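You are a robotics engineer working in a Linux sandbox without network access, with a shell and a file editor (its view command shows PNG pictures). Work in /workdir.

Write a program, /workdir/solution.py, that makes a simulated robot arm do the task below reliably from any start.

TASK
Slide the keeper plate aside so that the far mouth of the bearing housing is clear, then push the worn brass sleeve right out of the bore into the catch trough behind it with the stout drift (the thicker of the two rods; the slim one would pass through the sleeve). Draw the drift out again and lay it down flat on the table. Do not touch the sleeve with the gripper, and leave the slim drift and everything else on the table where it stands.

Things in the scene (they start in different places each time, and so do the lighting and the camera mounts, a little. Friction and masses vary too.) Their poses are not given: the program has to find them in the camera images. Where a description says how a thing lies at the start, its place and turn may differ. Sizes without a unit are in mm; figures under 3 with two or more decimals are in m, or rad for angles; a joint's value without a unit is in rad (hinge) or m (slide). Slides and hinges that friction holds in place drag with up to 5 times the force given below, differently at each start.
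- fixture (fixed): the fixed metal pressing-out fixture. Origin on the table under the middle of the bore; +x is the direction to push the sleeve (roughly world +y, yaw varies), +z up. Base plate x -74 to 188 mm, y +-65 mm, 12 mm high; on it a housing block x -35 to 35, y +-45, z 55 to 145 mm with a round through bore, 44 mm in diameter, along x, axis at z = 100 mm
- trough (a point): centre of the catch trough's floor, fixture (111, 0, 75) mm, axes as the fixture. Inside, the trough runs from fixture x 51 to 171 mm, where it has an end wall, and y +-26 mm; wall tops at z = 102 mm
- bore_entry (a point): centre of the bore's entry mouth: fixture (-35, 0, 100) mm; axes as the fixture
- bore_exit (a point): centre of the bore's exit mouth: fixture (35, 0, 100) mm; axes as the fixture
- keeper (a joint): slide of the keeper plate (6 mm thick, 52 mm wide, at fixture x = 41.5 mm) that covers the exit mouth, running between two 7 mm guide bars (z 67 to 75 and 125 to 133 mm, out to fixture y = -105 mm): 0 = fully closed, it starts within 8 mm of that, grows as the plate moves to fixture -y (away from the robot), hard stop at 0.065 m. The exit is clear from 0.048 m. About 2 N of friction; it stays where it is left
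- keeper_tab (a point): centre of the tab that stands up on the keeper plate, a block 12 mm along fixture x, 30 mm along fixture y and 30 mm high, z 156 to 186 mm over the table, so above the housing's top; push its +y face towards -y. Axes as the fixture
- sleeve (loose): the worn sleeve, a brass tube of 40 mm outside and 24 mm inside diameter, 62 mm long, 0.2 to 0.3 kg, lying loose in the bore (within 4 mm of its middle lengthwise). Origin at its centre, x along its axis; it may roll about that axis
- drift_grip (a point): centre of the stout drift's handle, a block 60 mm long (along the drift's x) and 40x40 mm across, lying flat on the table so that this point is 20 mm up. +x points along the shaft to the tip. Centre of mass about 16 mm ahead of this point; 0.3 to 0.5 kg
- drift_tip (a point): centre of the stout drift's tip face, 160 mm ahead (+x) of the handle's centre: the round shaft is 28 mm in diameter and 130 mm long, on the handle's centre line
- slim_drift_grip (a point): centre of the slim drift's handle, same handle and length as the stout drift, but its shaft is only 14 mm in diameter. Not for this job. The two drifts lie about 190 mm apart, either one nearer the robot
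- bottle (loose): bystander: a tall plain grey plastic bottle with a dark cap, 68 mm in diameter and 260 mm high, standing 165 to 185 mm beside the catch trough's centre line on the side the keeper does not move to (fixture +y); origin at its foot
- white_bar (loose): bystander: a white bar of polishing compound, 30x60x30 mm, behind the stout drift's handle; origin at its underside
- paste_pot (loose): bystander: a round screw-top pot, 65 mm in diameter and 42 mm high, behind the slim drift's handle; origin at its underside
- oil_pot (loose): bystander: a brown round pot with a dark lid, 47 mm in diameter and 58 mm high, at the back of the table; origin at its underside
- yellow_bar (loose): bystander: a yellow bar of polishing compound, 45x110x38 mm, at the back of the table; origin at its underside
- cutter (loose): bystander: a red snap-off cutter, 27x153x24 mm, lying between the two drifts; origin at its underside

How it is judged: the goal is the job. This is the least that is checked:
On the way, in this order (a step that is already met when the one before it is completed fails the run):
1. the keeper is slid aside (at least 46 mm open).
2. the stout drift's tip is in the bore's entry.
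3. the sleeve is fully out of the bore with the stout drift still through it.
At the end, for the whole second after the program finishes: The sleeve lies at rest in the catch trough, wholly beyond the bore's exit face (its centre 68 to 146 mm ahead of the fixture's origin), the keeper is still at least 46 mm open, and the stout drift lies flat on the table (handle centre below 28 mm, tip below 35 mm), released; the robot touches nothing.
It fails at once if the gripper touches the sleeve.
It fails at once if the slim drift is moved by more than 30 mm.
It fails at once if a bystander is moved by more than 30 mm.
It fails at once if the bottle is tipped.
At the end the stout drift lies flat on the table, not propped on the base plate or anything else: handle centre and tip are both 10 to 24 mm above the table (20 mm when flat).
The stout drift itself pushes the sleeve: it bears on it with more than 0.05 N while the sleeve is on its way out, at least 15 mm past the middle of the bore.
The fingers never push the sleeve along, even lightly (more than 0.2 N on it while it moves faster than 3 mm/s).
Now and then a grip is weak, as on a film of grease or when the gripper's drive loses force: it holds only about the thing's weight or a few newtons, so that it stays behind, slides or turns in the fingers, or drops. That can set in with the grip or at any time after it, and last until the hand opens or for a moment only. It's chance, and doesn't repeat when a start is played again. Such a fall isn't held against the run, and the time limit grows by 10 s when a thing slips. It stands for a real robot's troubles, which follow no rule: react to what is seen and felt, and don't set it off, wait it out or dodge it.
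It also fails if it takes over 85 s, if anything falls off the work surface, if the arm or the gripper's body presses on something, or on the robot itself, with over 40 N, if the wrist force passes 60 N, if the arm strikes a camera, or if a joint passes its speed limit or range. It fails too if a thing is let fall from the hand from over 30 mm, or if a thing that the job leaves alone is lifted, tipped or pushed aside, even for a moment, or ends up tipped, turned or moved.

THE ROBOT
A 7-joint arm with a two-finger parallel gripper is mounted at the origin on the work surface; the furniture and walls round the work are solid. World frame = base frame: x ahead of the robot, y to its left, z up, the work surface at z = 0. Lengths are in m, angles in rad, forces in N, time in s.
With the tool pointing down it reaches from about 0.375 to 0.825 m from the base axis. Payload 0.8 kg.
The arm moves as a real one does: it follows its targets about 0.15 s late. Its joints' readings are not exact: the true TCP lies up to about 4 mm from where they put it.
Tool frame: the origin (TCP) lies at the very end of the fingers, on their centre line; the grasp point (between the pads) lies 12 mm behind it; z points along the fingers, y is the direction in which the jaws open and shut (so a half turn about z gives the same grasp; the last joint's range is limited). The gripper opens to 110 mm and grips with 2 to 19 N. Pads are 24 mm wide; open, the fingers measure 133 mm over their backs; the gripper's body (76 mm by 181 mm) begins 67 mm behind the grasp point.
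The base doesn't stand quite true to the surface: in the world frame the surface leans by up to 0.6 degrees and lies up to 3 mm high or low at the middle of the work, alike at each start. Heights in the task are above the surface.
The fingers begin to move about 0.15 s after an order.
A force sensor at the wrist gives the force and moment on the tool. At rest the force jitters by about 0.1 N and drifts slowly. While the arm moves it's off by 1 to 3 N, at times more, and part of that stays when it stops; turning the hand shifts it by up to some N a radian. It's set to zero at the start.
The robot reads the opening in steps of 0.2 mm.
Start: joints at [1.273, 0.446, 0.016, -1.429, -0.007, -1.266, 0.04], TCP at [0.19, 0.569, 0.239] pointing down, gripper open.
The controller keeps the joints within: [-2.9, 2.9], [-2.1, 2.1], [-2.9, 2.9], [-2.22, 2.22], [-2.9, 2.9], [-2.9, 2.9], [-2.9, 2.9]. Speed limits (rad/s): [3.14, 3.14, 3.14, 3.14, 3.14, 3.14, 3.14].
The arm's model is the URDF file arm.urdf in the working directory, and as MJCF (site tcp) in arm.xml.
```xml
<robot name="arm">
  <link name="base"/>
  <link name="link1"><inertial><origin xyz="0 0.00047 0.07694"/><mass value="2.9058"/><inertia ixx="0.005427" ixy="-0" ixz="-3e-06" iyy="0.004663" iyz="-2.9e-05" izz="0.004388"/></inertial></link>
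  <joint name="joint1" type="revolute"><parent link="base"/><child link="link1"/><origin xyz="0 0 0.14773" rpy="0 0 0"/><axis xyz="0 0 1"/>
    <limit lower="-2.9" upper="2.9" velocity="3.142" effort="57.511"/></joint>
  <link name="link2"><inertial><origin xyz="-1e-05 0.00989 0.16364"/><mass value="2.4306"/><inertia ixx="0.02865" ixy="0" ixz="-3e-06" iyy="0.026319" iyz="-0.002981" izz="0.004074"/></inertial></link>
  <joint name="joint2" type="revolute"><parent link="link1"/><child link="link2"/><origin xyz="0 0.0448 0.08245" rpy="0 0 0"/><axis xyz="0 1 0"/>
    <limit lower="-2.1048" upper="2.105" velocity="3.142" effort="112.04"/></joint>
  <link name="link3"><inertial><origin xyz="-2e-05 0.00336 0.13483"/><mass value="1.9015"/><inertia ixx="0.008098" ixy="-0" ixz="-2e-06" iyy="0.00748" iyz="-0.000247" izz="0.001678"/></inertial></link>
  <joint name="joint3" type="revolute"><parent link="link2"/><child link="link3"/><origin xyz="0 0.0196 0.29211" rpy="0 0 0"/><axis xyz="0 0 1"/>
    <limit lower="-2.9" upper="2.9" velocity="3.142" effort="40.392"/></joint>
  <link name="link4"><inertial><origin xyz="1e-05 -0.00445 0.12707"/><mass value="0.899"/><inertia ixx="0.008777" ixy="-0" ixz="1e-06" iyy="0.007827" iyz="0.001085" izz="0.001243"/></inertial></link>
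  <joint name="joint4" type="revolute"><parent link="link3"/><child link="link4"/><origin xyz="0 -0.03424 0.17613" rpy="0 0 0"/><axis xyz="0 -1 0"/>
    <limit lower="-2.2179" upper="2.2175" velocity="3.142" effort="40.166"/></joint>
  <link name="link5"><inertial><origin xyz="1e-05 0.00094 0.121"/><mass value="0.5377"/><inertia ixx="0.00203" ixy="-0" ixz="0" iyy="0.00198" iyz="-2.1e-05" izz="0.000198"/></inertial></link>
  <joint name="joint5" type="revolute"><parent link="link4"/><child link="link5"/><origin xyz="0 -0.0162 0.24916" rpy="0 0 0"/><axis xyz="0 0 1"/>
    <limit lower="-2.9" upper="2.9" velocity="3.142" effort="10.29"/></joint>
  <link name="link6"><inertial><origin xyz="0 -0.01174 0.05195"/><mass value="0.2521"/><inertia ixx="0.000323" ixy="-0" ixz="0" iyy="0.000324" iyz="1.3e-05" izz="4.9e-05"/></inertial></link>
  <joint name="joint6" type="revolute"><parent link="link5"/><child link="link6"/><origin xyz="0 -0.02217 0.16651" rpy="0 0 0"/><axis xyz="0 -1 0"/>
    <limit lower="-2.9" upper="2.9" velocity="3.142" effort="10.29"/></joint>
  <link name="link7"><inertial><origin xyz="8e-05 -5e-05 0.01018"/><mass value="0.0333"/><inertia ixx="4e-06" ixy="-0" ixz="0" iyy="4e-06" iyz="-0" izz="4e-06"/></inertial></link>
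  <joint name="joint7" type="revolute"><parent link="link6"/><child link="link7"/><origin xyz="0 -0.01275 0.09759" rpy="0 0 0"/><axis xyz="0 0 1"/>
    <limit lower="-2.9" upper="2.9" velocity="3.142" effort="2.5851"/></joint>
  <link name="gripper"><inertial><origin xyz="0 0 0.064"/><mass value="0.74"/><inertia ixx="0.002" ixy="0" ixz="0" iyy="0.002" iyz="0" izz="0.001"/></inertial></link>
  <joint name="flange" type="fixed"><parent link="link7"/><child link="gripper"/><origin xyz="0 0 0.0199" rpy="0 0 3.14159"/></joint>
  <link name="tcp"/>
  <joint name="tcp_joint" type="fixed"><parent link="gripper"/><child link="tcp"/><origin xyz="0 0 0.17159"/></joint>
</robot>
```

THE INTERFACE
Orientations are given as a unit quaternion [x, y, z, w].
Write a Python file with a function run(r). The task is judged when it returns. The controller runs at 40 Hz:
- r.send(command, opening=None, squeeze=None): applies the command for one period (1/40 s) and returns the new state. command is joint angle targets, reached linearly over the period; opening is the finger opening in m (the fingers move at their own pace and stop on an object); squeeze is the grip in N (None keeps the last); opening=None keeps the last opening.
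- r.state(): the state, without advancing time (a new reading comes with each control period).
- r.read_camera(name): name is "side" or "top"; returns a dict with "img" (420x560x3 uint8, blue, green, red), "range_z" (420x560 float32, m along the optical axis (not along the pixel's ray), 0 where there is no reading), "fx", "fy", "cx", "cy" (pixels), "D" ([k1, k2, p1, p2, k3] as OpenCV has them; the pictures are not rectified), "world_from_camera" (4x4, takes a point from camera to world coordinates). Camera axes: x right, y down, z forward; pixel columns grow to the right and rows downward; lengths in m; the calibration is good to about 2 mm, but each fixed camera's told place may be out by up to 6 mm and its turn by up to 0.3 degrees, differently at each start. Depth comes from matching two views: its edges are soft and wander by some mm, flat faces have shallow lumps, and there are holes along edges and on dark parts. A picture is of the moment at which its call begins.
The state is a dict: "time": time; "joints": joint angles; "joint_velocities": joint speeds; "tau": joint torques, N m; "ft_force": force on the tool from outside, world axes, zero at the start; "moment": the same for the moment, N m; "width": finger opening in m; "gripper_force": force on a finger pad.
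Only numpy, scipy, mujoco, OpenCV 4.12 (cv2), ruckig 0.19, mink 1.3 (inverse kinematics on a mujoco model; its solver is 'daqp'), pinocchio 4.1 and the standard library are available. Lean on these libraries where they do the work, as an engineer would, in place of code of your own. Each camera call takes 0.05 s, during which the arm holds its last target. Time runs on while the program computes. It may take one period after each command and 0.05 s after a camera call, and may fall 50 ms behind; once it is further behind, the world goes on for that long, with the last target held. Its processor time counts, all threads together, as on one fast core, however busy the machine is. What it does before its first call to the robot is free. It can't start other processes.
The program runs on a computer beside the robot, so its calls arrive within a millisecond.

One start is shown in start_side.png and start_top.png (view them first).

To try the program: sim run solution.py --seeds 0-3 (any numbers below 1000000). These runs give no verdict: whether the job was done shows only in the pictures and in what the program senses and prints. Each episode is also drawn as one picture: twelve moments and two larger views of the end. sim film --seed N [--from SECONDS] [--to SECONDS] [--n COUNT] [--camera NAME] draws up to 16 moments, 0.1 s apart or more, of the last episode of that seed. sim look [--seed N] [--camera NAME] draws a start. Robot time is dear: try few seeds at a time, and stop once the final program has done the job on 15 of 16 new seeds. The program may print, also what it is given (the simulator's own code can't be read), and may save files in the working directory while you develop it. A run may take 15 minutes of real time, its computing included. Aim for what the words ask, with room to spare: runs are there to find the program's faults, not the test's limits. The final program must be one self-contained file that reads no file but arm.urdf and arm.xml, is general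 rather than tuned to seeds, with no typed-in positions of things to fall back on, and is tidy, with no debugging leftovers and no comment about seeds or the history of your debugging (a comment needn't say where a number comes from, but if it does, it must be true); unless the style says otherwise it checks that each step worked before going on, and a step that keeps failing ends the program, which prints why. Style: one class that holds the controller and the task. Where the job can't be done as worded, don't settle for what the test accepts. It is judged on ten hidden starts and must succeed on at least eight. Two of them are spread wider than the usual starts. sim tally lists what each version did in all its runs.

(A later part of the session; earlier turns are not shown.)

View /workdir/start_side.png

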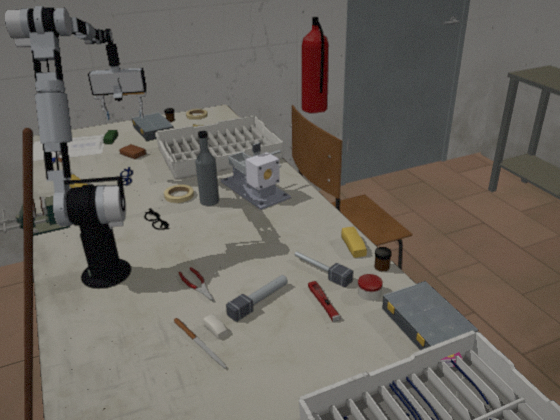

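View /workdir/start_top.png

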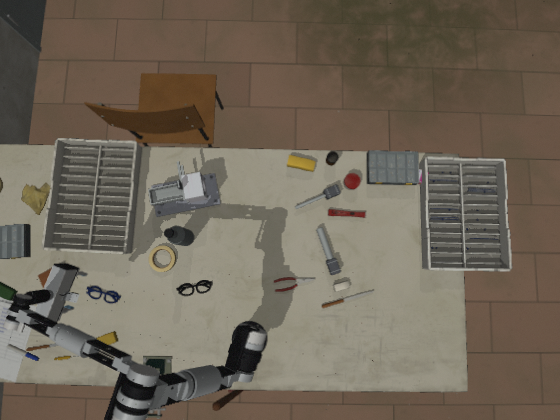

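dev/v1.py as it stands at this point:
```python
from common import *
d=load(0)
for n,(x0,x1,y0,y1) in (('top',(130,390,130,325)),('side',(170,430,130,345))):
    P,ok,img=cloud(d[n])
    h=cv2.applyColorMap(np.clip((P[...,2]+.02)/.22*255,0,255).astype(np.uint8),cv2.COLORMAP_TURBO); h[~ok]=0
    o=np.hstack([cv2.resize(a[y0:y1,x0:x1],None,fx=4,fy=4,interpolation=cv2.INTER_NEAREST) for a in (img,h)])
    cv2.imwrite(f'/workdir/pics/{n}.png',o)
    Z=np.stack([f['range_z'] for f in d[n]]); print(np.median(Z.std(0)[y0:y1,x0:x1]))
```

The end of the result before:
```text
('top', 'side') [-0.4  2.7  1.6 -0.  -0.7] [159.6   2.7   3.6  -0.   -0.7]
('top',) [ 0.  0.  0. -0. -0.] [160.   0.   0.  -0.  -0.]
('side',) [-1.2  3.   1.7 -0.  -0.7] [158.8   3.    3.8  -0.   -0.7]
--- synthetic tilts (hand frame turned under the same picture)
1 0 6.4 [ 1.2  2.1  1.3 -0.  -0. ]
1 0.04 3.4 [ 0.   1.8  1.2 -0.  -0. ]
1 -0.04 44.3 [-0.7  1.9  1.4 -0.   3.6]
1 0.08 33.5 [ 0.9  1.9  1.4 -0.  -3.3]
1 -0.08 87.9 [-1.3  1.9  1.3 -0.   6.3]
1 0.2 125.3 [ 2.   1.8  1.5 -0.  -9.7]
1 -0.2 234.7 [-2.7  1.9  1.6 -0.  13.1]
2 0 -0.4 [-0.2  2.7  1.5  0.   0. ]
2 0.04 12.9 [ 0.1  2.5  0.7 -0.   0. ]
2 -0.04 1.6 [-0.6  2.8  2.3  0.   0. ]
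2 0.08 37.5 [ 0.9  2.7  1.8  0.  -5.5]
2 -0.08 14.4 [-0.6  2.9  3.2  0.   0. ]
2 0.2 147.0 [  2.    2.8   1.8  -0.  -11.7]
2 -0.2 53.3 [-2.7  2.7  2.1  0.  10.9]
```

```bash
cd /workdir; sim run solution.py --seeds 200-207 | grep -v printed
```

```text
seed 200: ran (39.79 s, 1.27 s of it while the program computed)
  peaks (forces smoothed over 0.04 s; joint_speed as a share of its limit): {'wrist_N': 20.95, 'joint_speed': 0.76}
    38.3 s: done: the sleeve is in the trough and the drift lies on the table
seed 201: ran (40.18 s, 1.32 s of it while the program computed)
  peaks (forces smoothed over 0.04 s; joint_speed as a share of its limit): {'wrist_N': 22.04, 'joint_speed': 0.42}
    38.6 s: done: the sleeve is in the trough and the drift lies on the table
seed 202: ran (40.26 s, 1.43 s of it while the program computed)
  peaks (forces smoothed over 0.04 s; joint_speed as a share of its limit): {'wrist_N': 21.45, 'joint_speed': 0.61}
    38.7 s: done: the sleeve is in the trough and the drift lies on the table
seed 203: ran (39.6 s, 1.38 s of it while the program computed)
  peaks (forces smoothed over 0.04 s; joint_speed as a share of its limit): {'wrist_N': 21.12, 'joint_speed': 0.38}
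    38.1 s: done: the sleeve is in the trough and the drift lies on the table
seed 204: ran (39.12 s, 1.39 s of it while the program computed)
  peaks (forces smoothed over 0.04 s; joint_speed as a share of its limit): {'wrist_N': 24.57, 'joint_speed': 0.45}
    37.6 s: done: the sleeve is in the trough and the drift lies on the table
seed 205: ran (39.66 s, 1.28 s of it while the program computed)
  peaks (forces smoothed over 0.04 s; joint_speed as a share of its limit): {'wrist_N': 22.03, 'joint_speed': 0.42}
    38.1 s: done: the sleeve is in the trough and the drift lies on the table
seed 206: ran (39.44 s, 1.34 s of it while the program computed)
  peaks (forces smoothed over 0.04 s; joint_speed as a share of its limit): {'wrist_N': 22.5, 'joint_speed': 0.4}
    37.9 s: done: the sleeve is in the trough and the drift lies on the table
seed 207: ran (39.82 s, 1.32 s of it while the program computed)
  peaks (forces smoothed over 0.04 s; joint_speed as a share of its limit): {'wrist_N': 21.33, 'joint_speed': 0.39}
    38.2 s: done: the sleeve is in the trough and the drift lies on the table
seed 200 drawn, picture: /workdir/pics/film_38_200.png
seed 201 drawn, picture: /workdir/pics/film_38_201.png
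seed 202 drawn, picture: /workdir/pics/film_38_202.png
seed 203 drawn, picture: /workdir/pics/film_38_203.png
seed 204 drawn, picture: /workdir/pics/film_38_204.png
seed 205 drawn, picture: /workdir/pics/film_38_205.png
seed 206 drawn, picture: /workdir/pics/film_38_206.png
seed 207 drawn, picture: /workdir/pics/film_38_207.png
8 run
```

```bash
cd /workdir; sim run solution.py --seeds 208-215 | grep -v -e printed -e drawn
cat > dev/m.py <<'E'
import cv2,glob,numpy as np
for n,rg in (('a',range(200,208)),('b',range(208,216))):
    T=[]
    for s in rg:
        im=cv2.imread(sorted(glob.glob(f'/workdir/pics/film_*_{s}.png'))[-1])
        a=cv2.resize(im[60:200,50:250],(400,280),interpolation=cv2.INTER_CUBIC)
        b=cv2.resize(im[675+120:675+400,600+100:600+500],(400,280))
        c=cv2.resize(im[675+140:675+320,140:420],(435,280),interpolation=cv2.INTER_CUBIC)
        # same crop of the start frame and the end frame
        a=cv2.resize(im[60:200,50:250],(400,280),interpolation=cv2.INTER_CUBIC)
        t=np.hstack([a,b,c]); cv2.putText(t,str(s),(5,20),0,.7,(0,255,255),2); T.append(t)
    cv2.imwrite(f'/workdir/pics/{n}.png',cv2.resize(np.hstack([np.vstack(T[:4]),np.vstack(T[4:])]),None,fx=.81,fy=.81,interpolation=cv2.INTER_AREA))
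E
python dev/m.py
```

View /workdir/pics/a.png

View /workdir/pics/b.png

```text
seed 208: ran (40.08 s, 1.43 s of it while the program computed)
  peaks (forces smoothed over 0.04 s; joint_speed as a share of its limit): {'wrist_N': 20.54, 'joint_speed': 0.41}
    38.5 s: done: the sleeve is in the trough and the drift lies on the table
seed 209: ran (40.43 s, 1.35 s of it while the program computed)
  peaks (forces smoothed over 0.04 s; joint_speed as a share of its limit): {'wrist_N': 22.04, 'joint_speed': 0.44}
    38.8 s: done: the sleeve is in the trough and the drift lies on the table
seed 210: ran (40.01 s, 1.23 s of it while the program computed)
  peaks (forces smoothed over 0.04 s; joint_speed as a share of its limit): {'wrist_N': 22.2, 'joint_speed': 0.41}
    38.5 s: done: the sleeve is in the trough and the drift lies on the table
seed 211: ran (40.68 s, 1.25 s of it while the program computed)
  peaks (forces smoothed over 0.04 s; joint_speed as a share of its limit): {'wrist_N': 21.78, 'joint_speed': 0.41}
    39.1 s: done: the sleeve is in the trough and the drift lies on the table
seed 212: ran (39.72 s, 1.24 s of it while the program computed)
  peaks (forces smoothed over 0.04 s; joint_speed as a share of its limit): {'wrist_N': 22.78, 'joint_speed': 0.39}
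    38.2 s: done: the sleeve is in the trough and the drift lies on the table
seed 213: ran (42.07 s, 1.32 s of it while the program computed)
  peaks (forces smoothed over 0.04 s; joint_speed as a share of its limit): {'wrist_N': 21.67, 'joint_speed': 0.39}
    40.6 s: done: the sleeve is in the trough and the drift lies on the table
seed 214: ran (40.14 s, 1.42 s of it while the program computed)
  peaks (forces smoothed over 0.04 s; joint_speed as a share of its limit): {'wrist_N': 22.56, 'joint_speed': 0.43}
    38.6 s: done: the sleeve is in the trough and the drift lies on the table
seed 215: stopped at 85.00 s: out of time (85.0 s, 2.46 s of it while the program computed)
  peaks (forces smoothed over 0.04 s; joint_speed as a share of its limit): {'wrist_N': 24.65, 'joint_speed': 0.45}
    20.6 s: the grip on the drift has given way
    28.0 s: the sleeve is not in the trough
    36.2 s: the grip on the drift has given way
    43.7 s: the sleeve is not in the trough
    52.0 s: the grip on the drift has given way
    59.5 s: the sleeve is not in the trough
8 run
```

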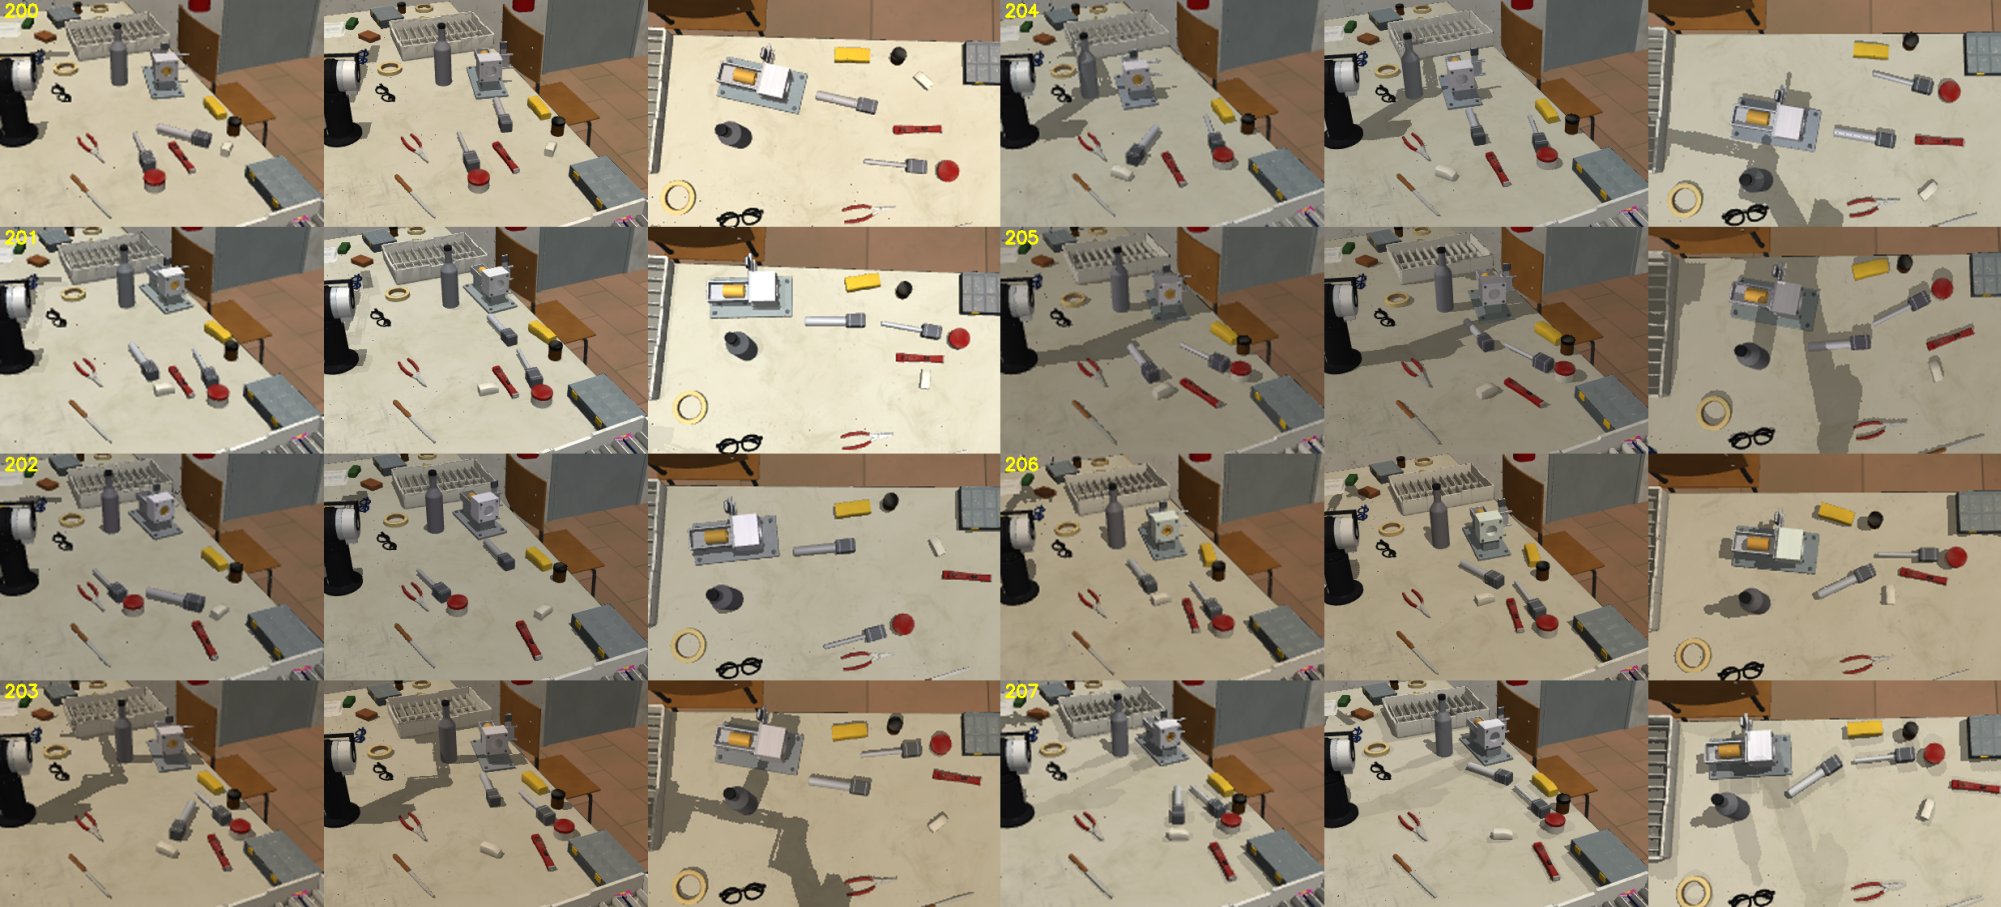

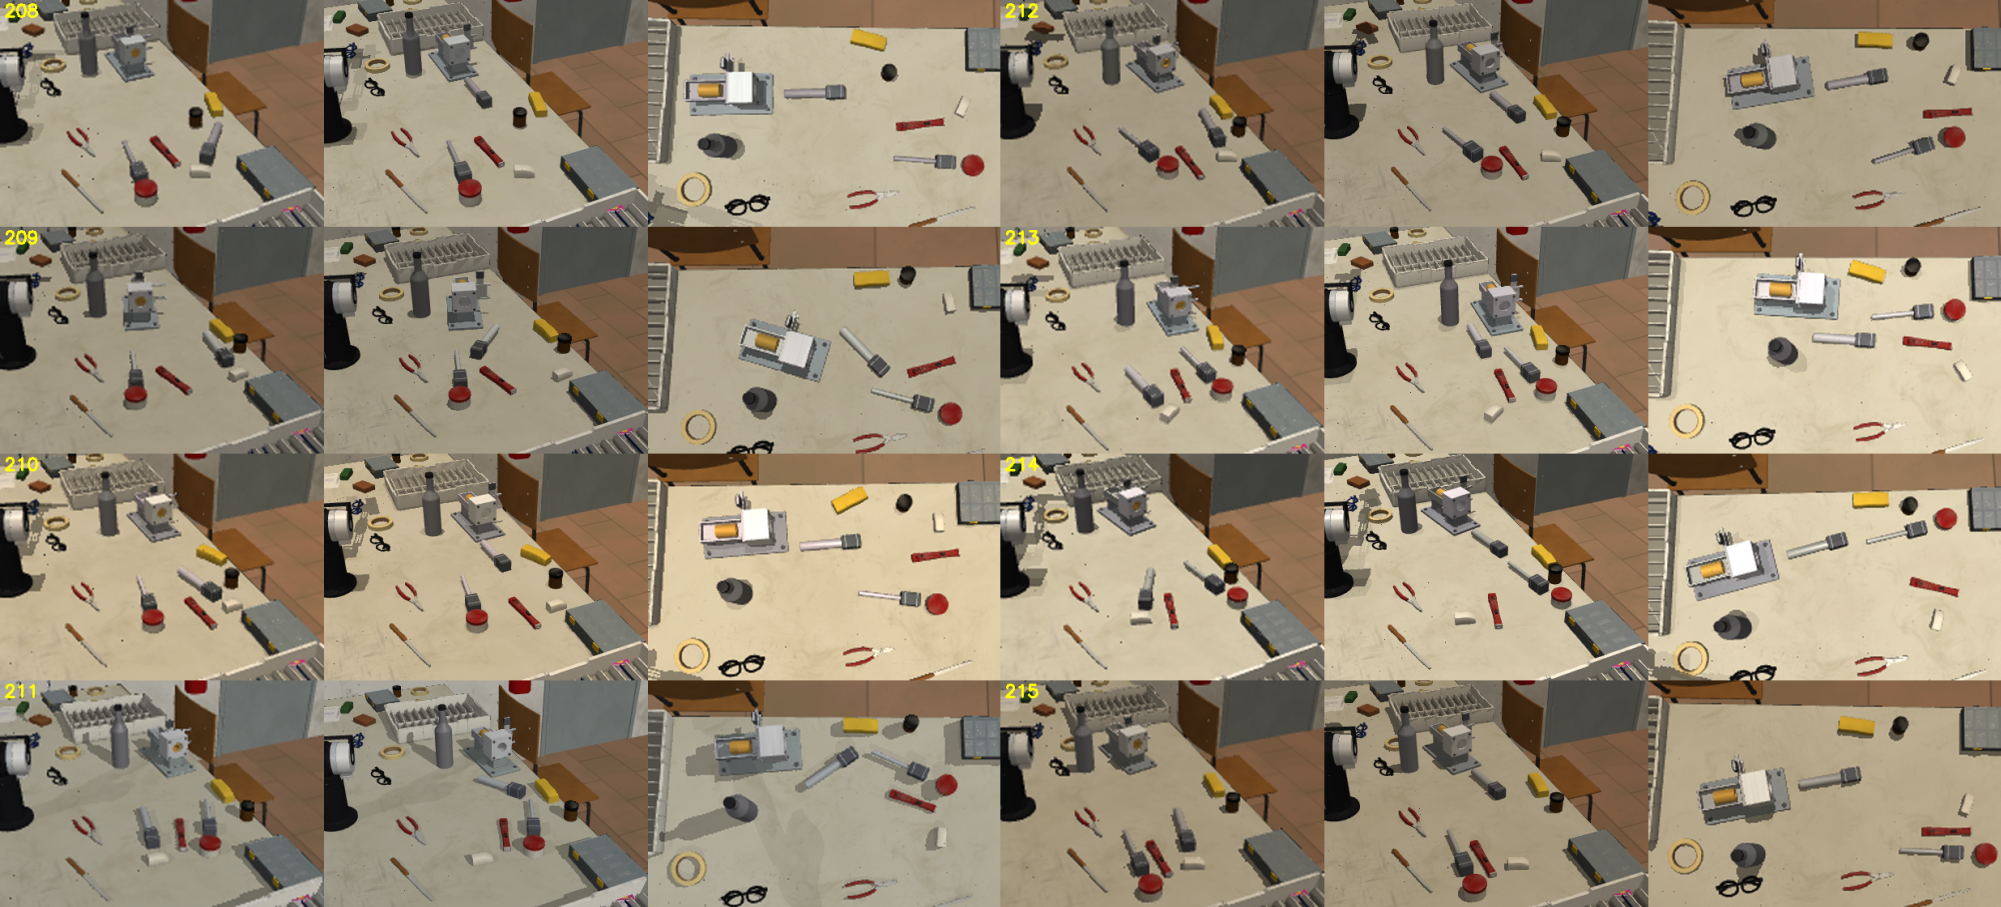

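```bash
cd /workdir; sim film --seed 215 --from 19.2 --to 23.2 --n 6 --camera side; sim tally; grep -n -i -e seed -e debug -e 'open(' solution.py; python -m pyflakes solution.py 2>/dev/null; ls pics | grep part
```

```text
picture: /workdir/pics/part_4_215.png
version 1, dev/grab.py: 1 runs, on seeds 0; peak wrist force 0 N, highest fall 0 mm, largest shift of a thing to be left alone 1 mm
version 2, dev/grab.py: 8 runs, on seeds 0-7; peak wrist force 0 N, highest fall 0 mm, largest shift of a thing to be left alone 1 mm
version 3, dev/e1.py: 1 runs, on seeds 2; peak wrist force 28 N, highest fall 0 mm, largest shift of a thing to be left alone 0 mm
version 4, dev/e2.py: 2 runs, on seeds 0,2; peak wrist force 27 N, highest fall 0 mm, largest shift of a thing to be left alone 0 mm
version 5, dev/log.py: 2 runs, on seeds 0-1; peak wrist force 27 N, highest fall 0 mm, largest shift of a thing to be left alone 0 mm
version 6, dev/fault.py: 7 runs, on seeds 3-8; peak wrist force 32 N, highest fall 42 mm, largest shift of a thing to be left alone 0 mm
version 7, dev/fault.py: 4 runs, on seeds 1,9-11; peak wrist force 22 N, highest fall 56 mm, largest shift of a thing to be left alone 63 mm
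version 8, solution.py: 4 runs, on seeds 100-103; peak wrist force 23 N, highest fall 0 mm, largest shift of a thing to be left alone 0 mm
version 9, dev/h.py: 1 runs, on seeds 102; peak wrist force 20 N, highest fall 0 mm, largest shift of a thing to be left alone 0 mm
version 10, solution.py as it stands: 16 runs, on seeds 200-215; peak wrist force 25 N, highest fall 0 mm, largest shift of a thing to be left alone 1 mm
part_0_2.png
part_1_5.png
part_2_5.png
part_3_1.png
part_4_215.png
```

```bash
cd /workdir; python - <<'E'
import cv2,numpy as np
T=[]
for n in ('22_9','23_1','24_10','25_11'):
    im=cv2.imread(f'pics/film_{n}.png')
    a=cv2.resize(im[60:200,50:250],(600,420),interpolation=cv2.INTER_CUBIC); b=cv2.resize(im[795:1075,700:1100],(600,420),interpolation=cv2.INTER_CUBIC)
    t=np.vstack([a,b]); cv2.putText(t,n,(5,20),0,.7,(0,255,255),2); T.append(t)
cv2.imwrite('pics/a.png',cv2.resize(np.hstack(T),None,fx=.83,fy=.83))
E
```

View /workdir/pics/a.png

View /workdir/pics/part_4_215.png

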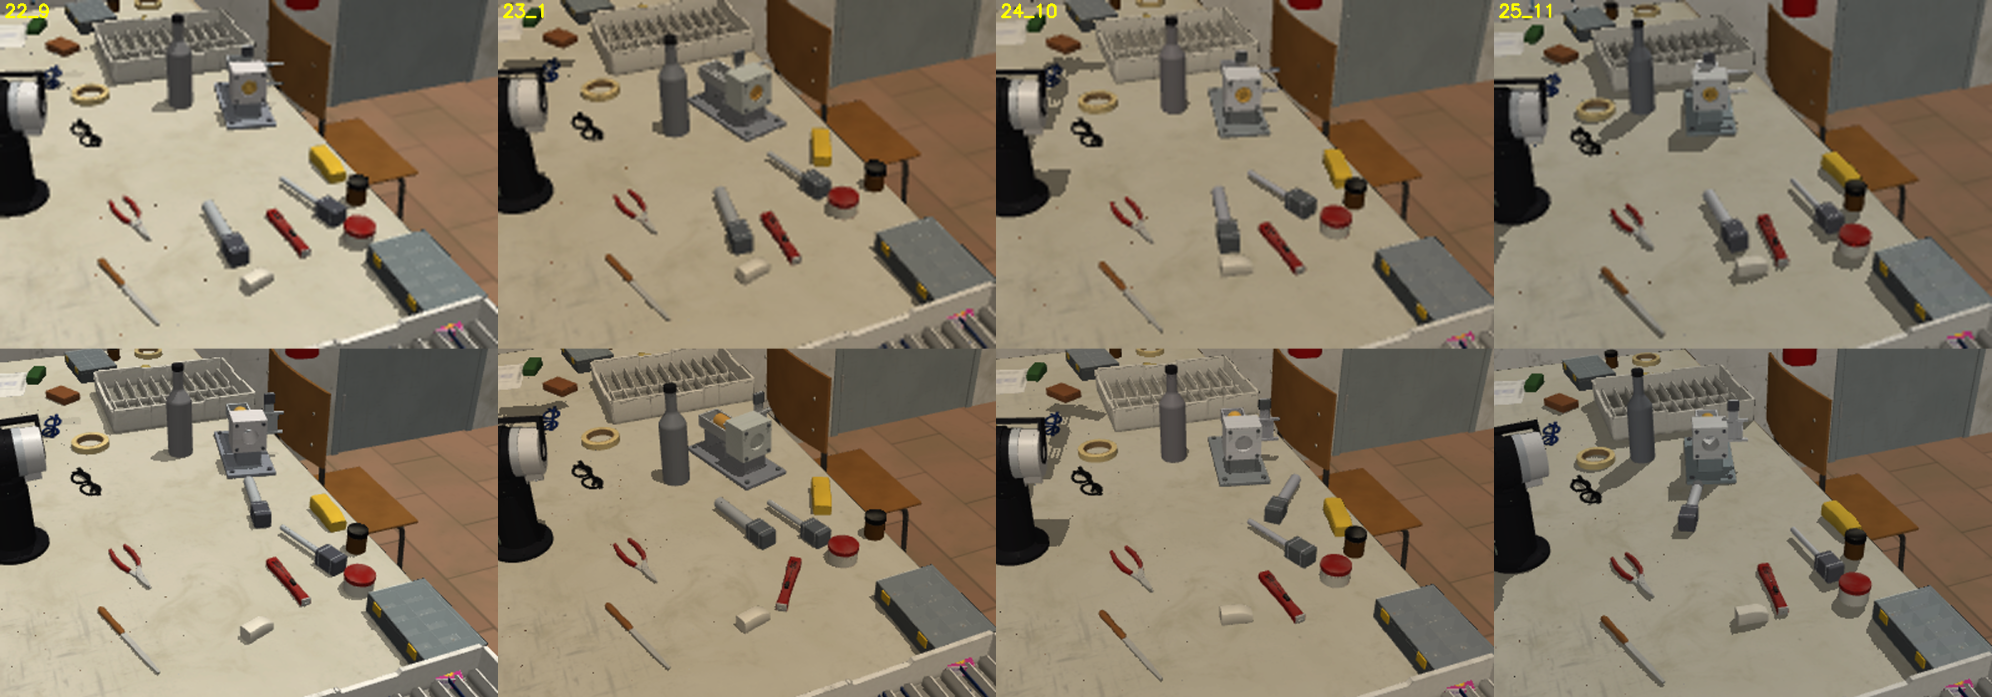

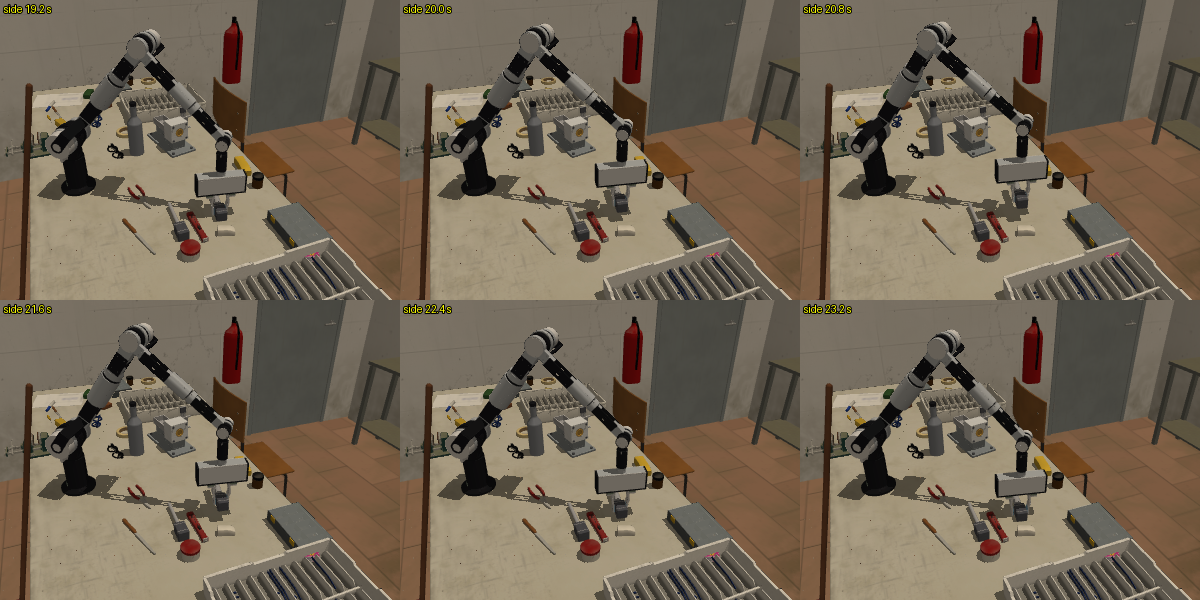

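```bash
cd /workdir; sim film --seed 1 --from 46.7 --to 47.7 --n 6 --camera side; rm -rf __pycache__
```

View /workdir/pics/part_5_1.png

```text
picture: /workdir/pics/part_5_1.png
```

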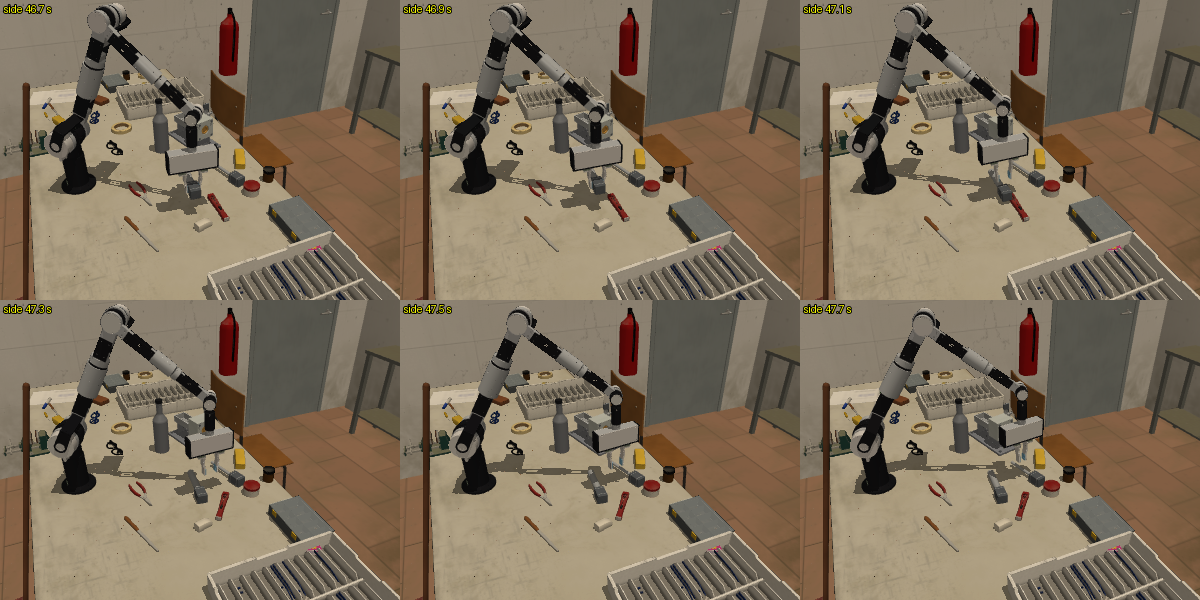

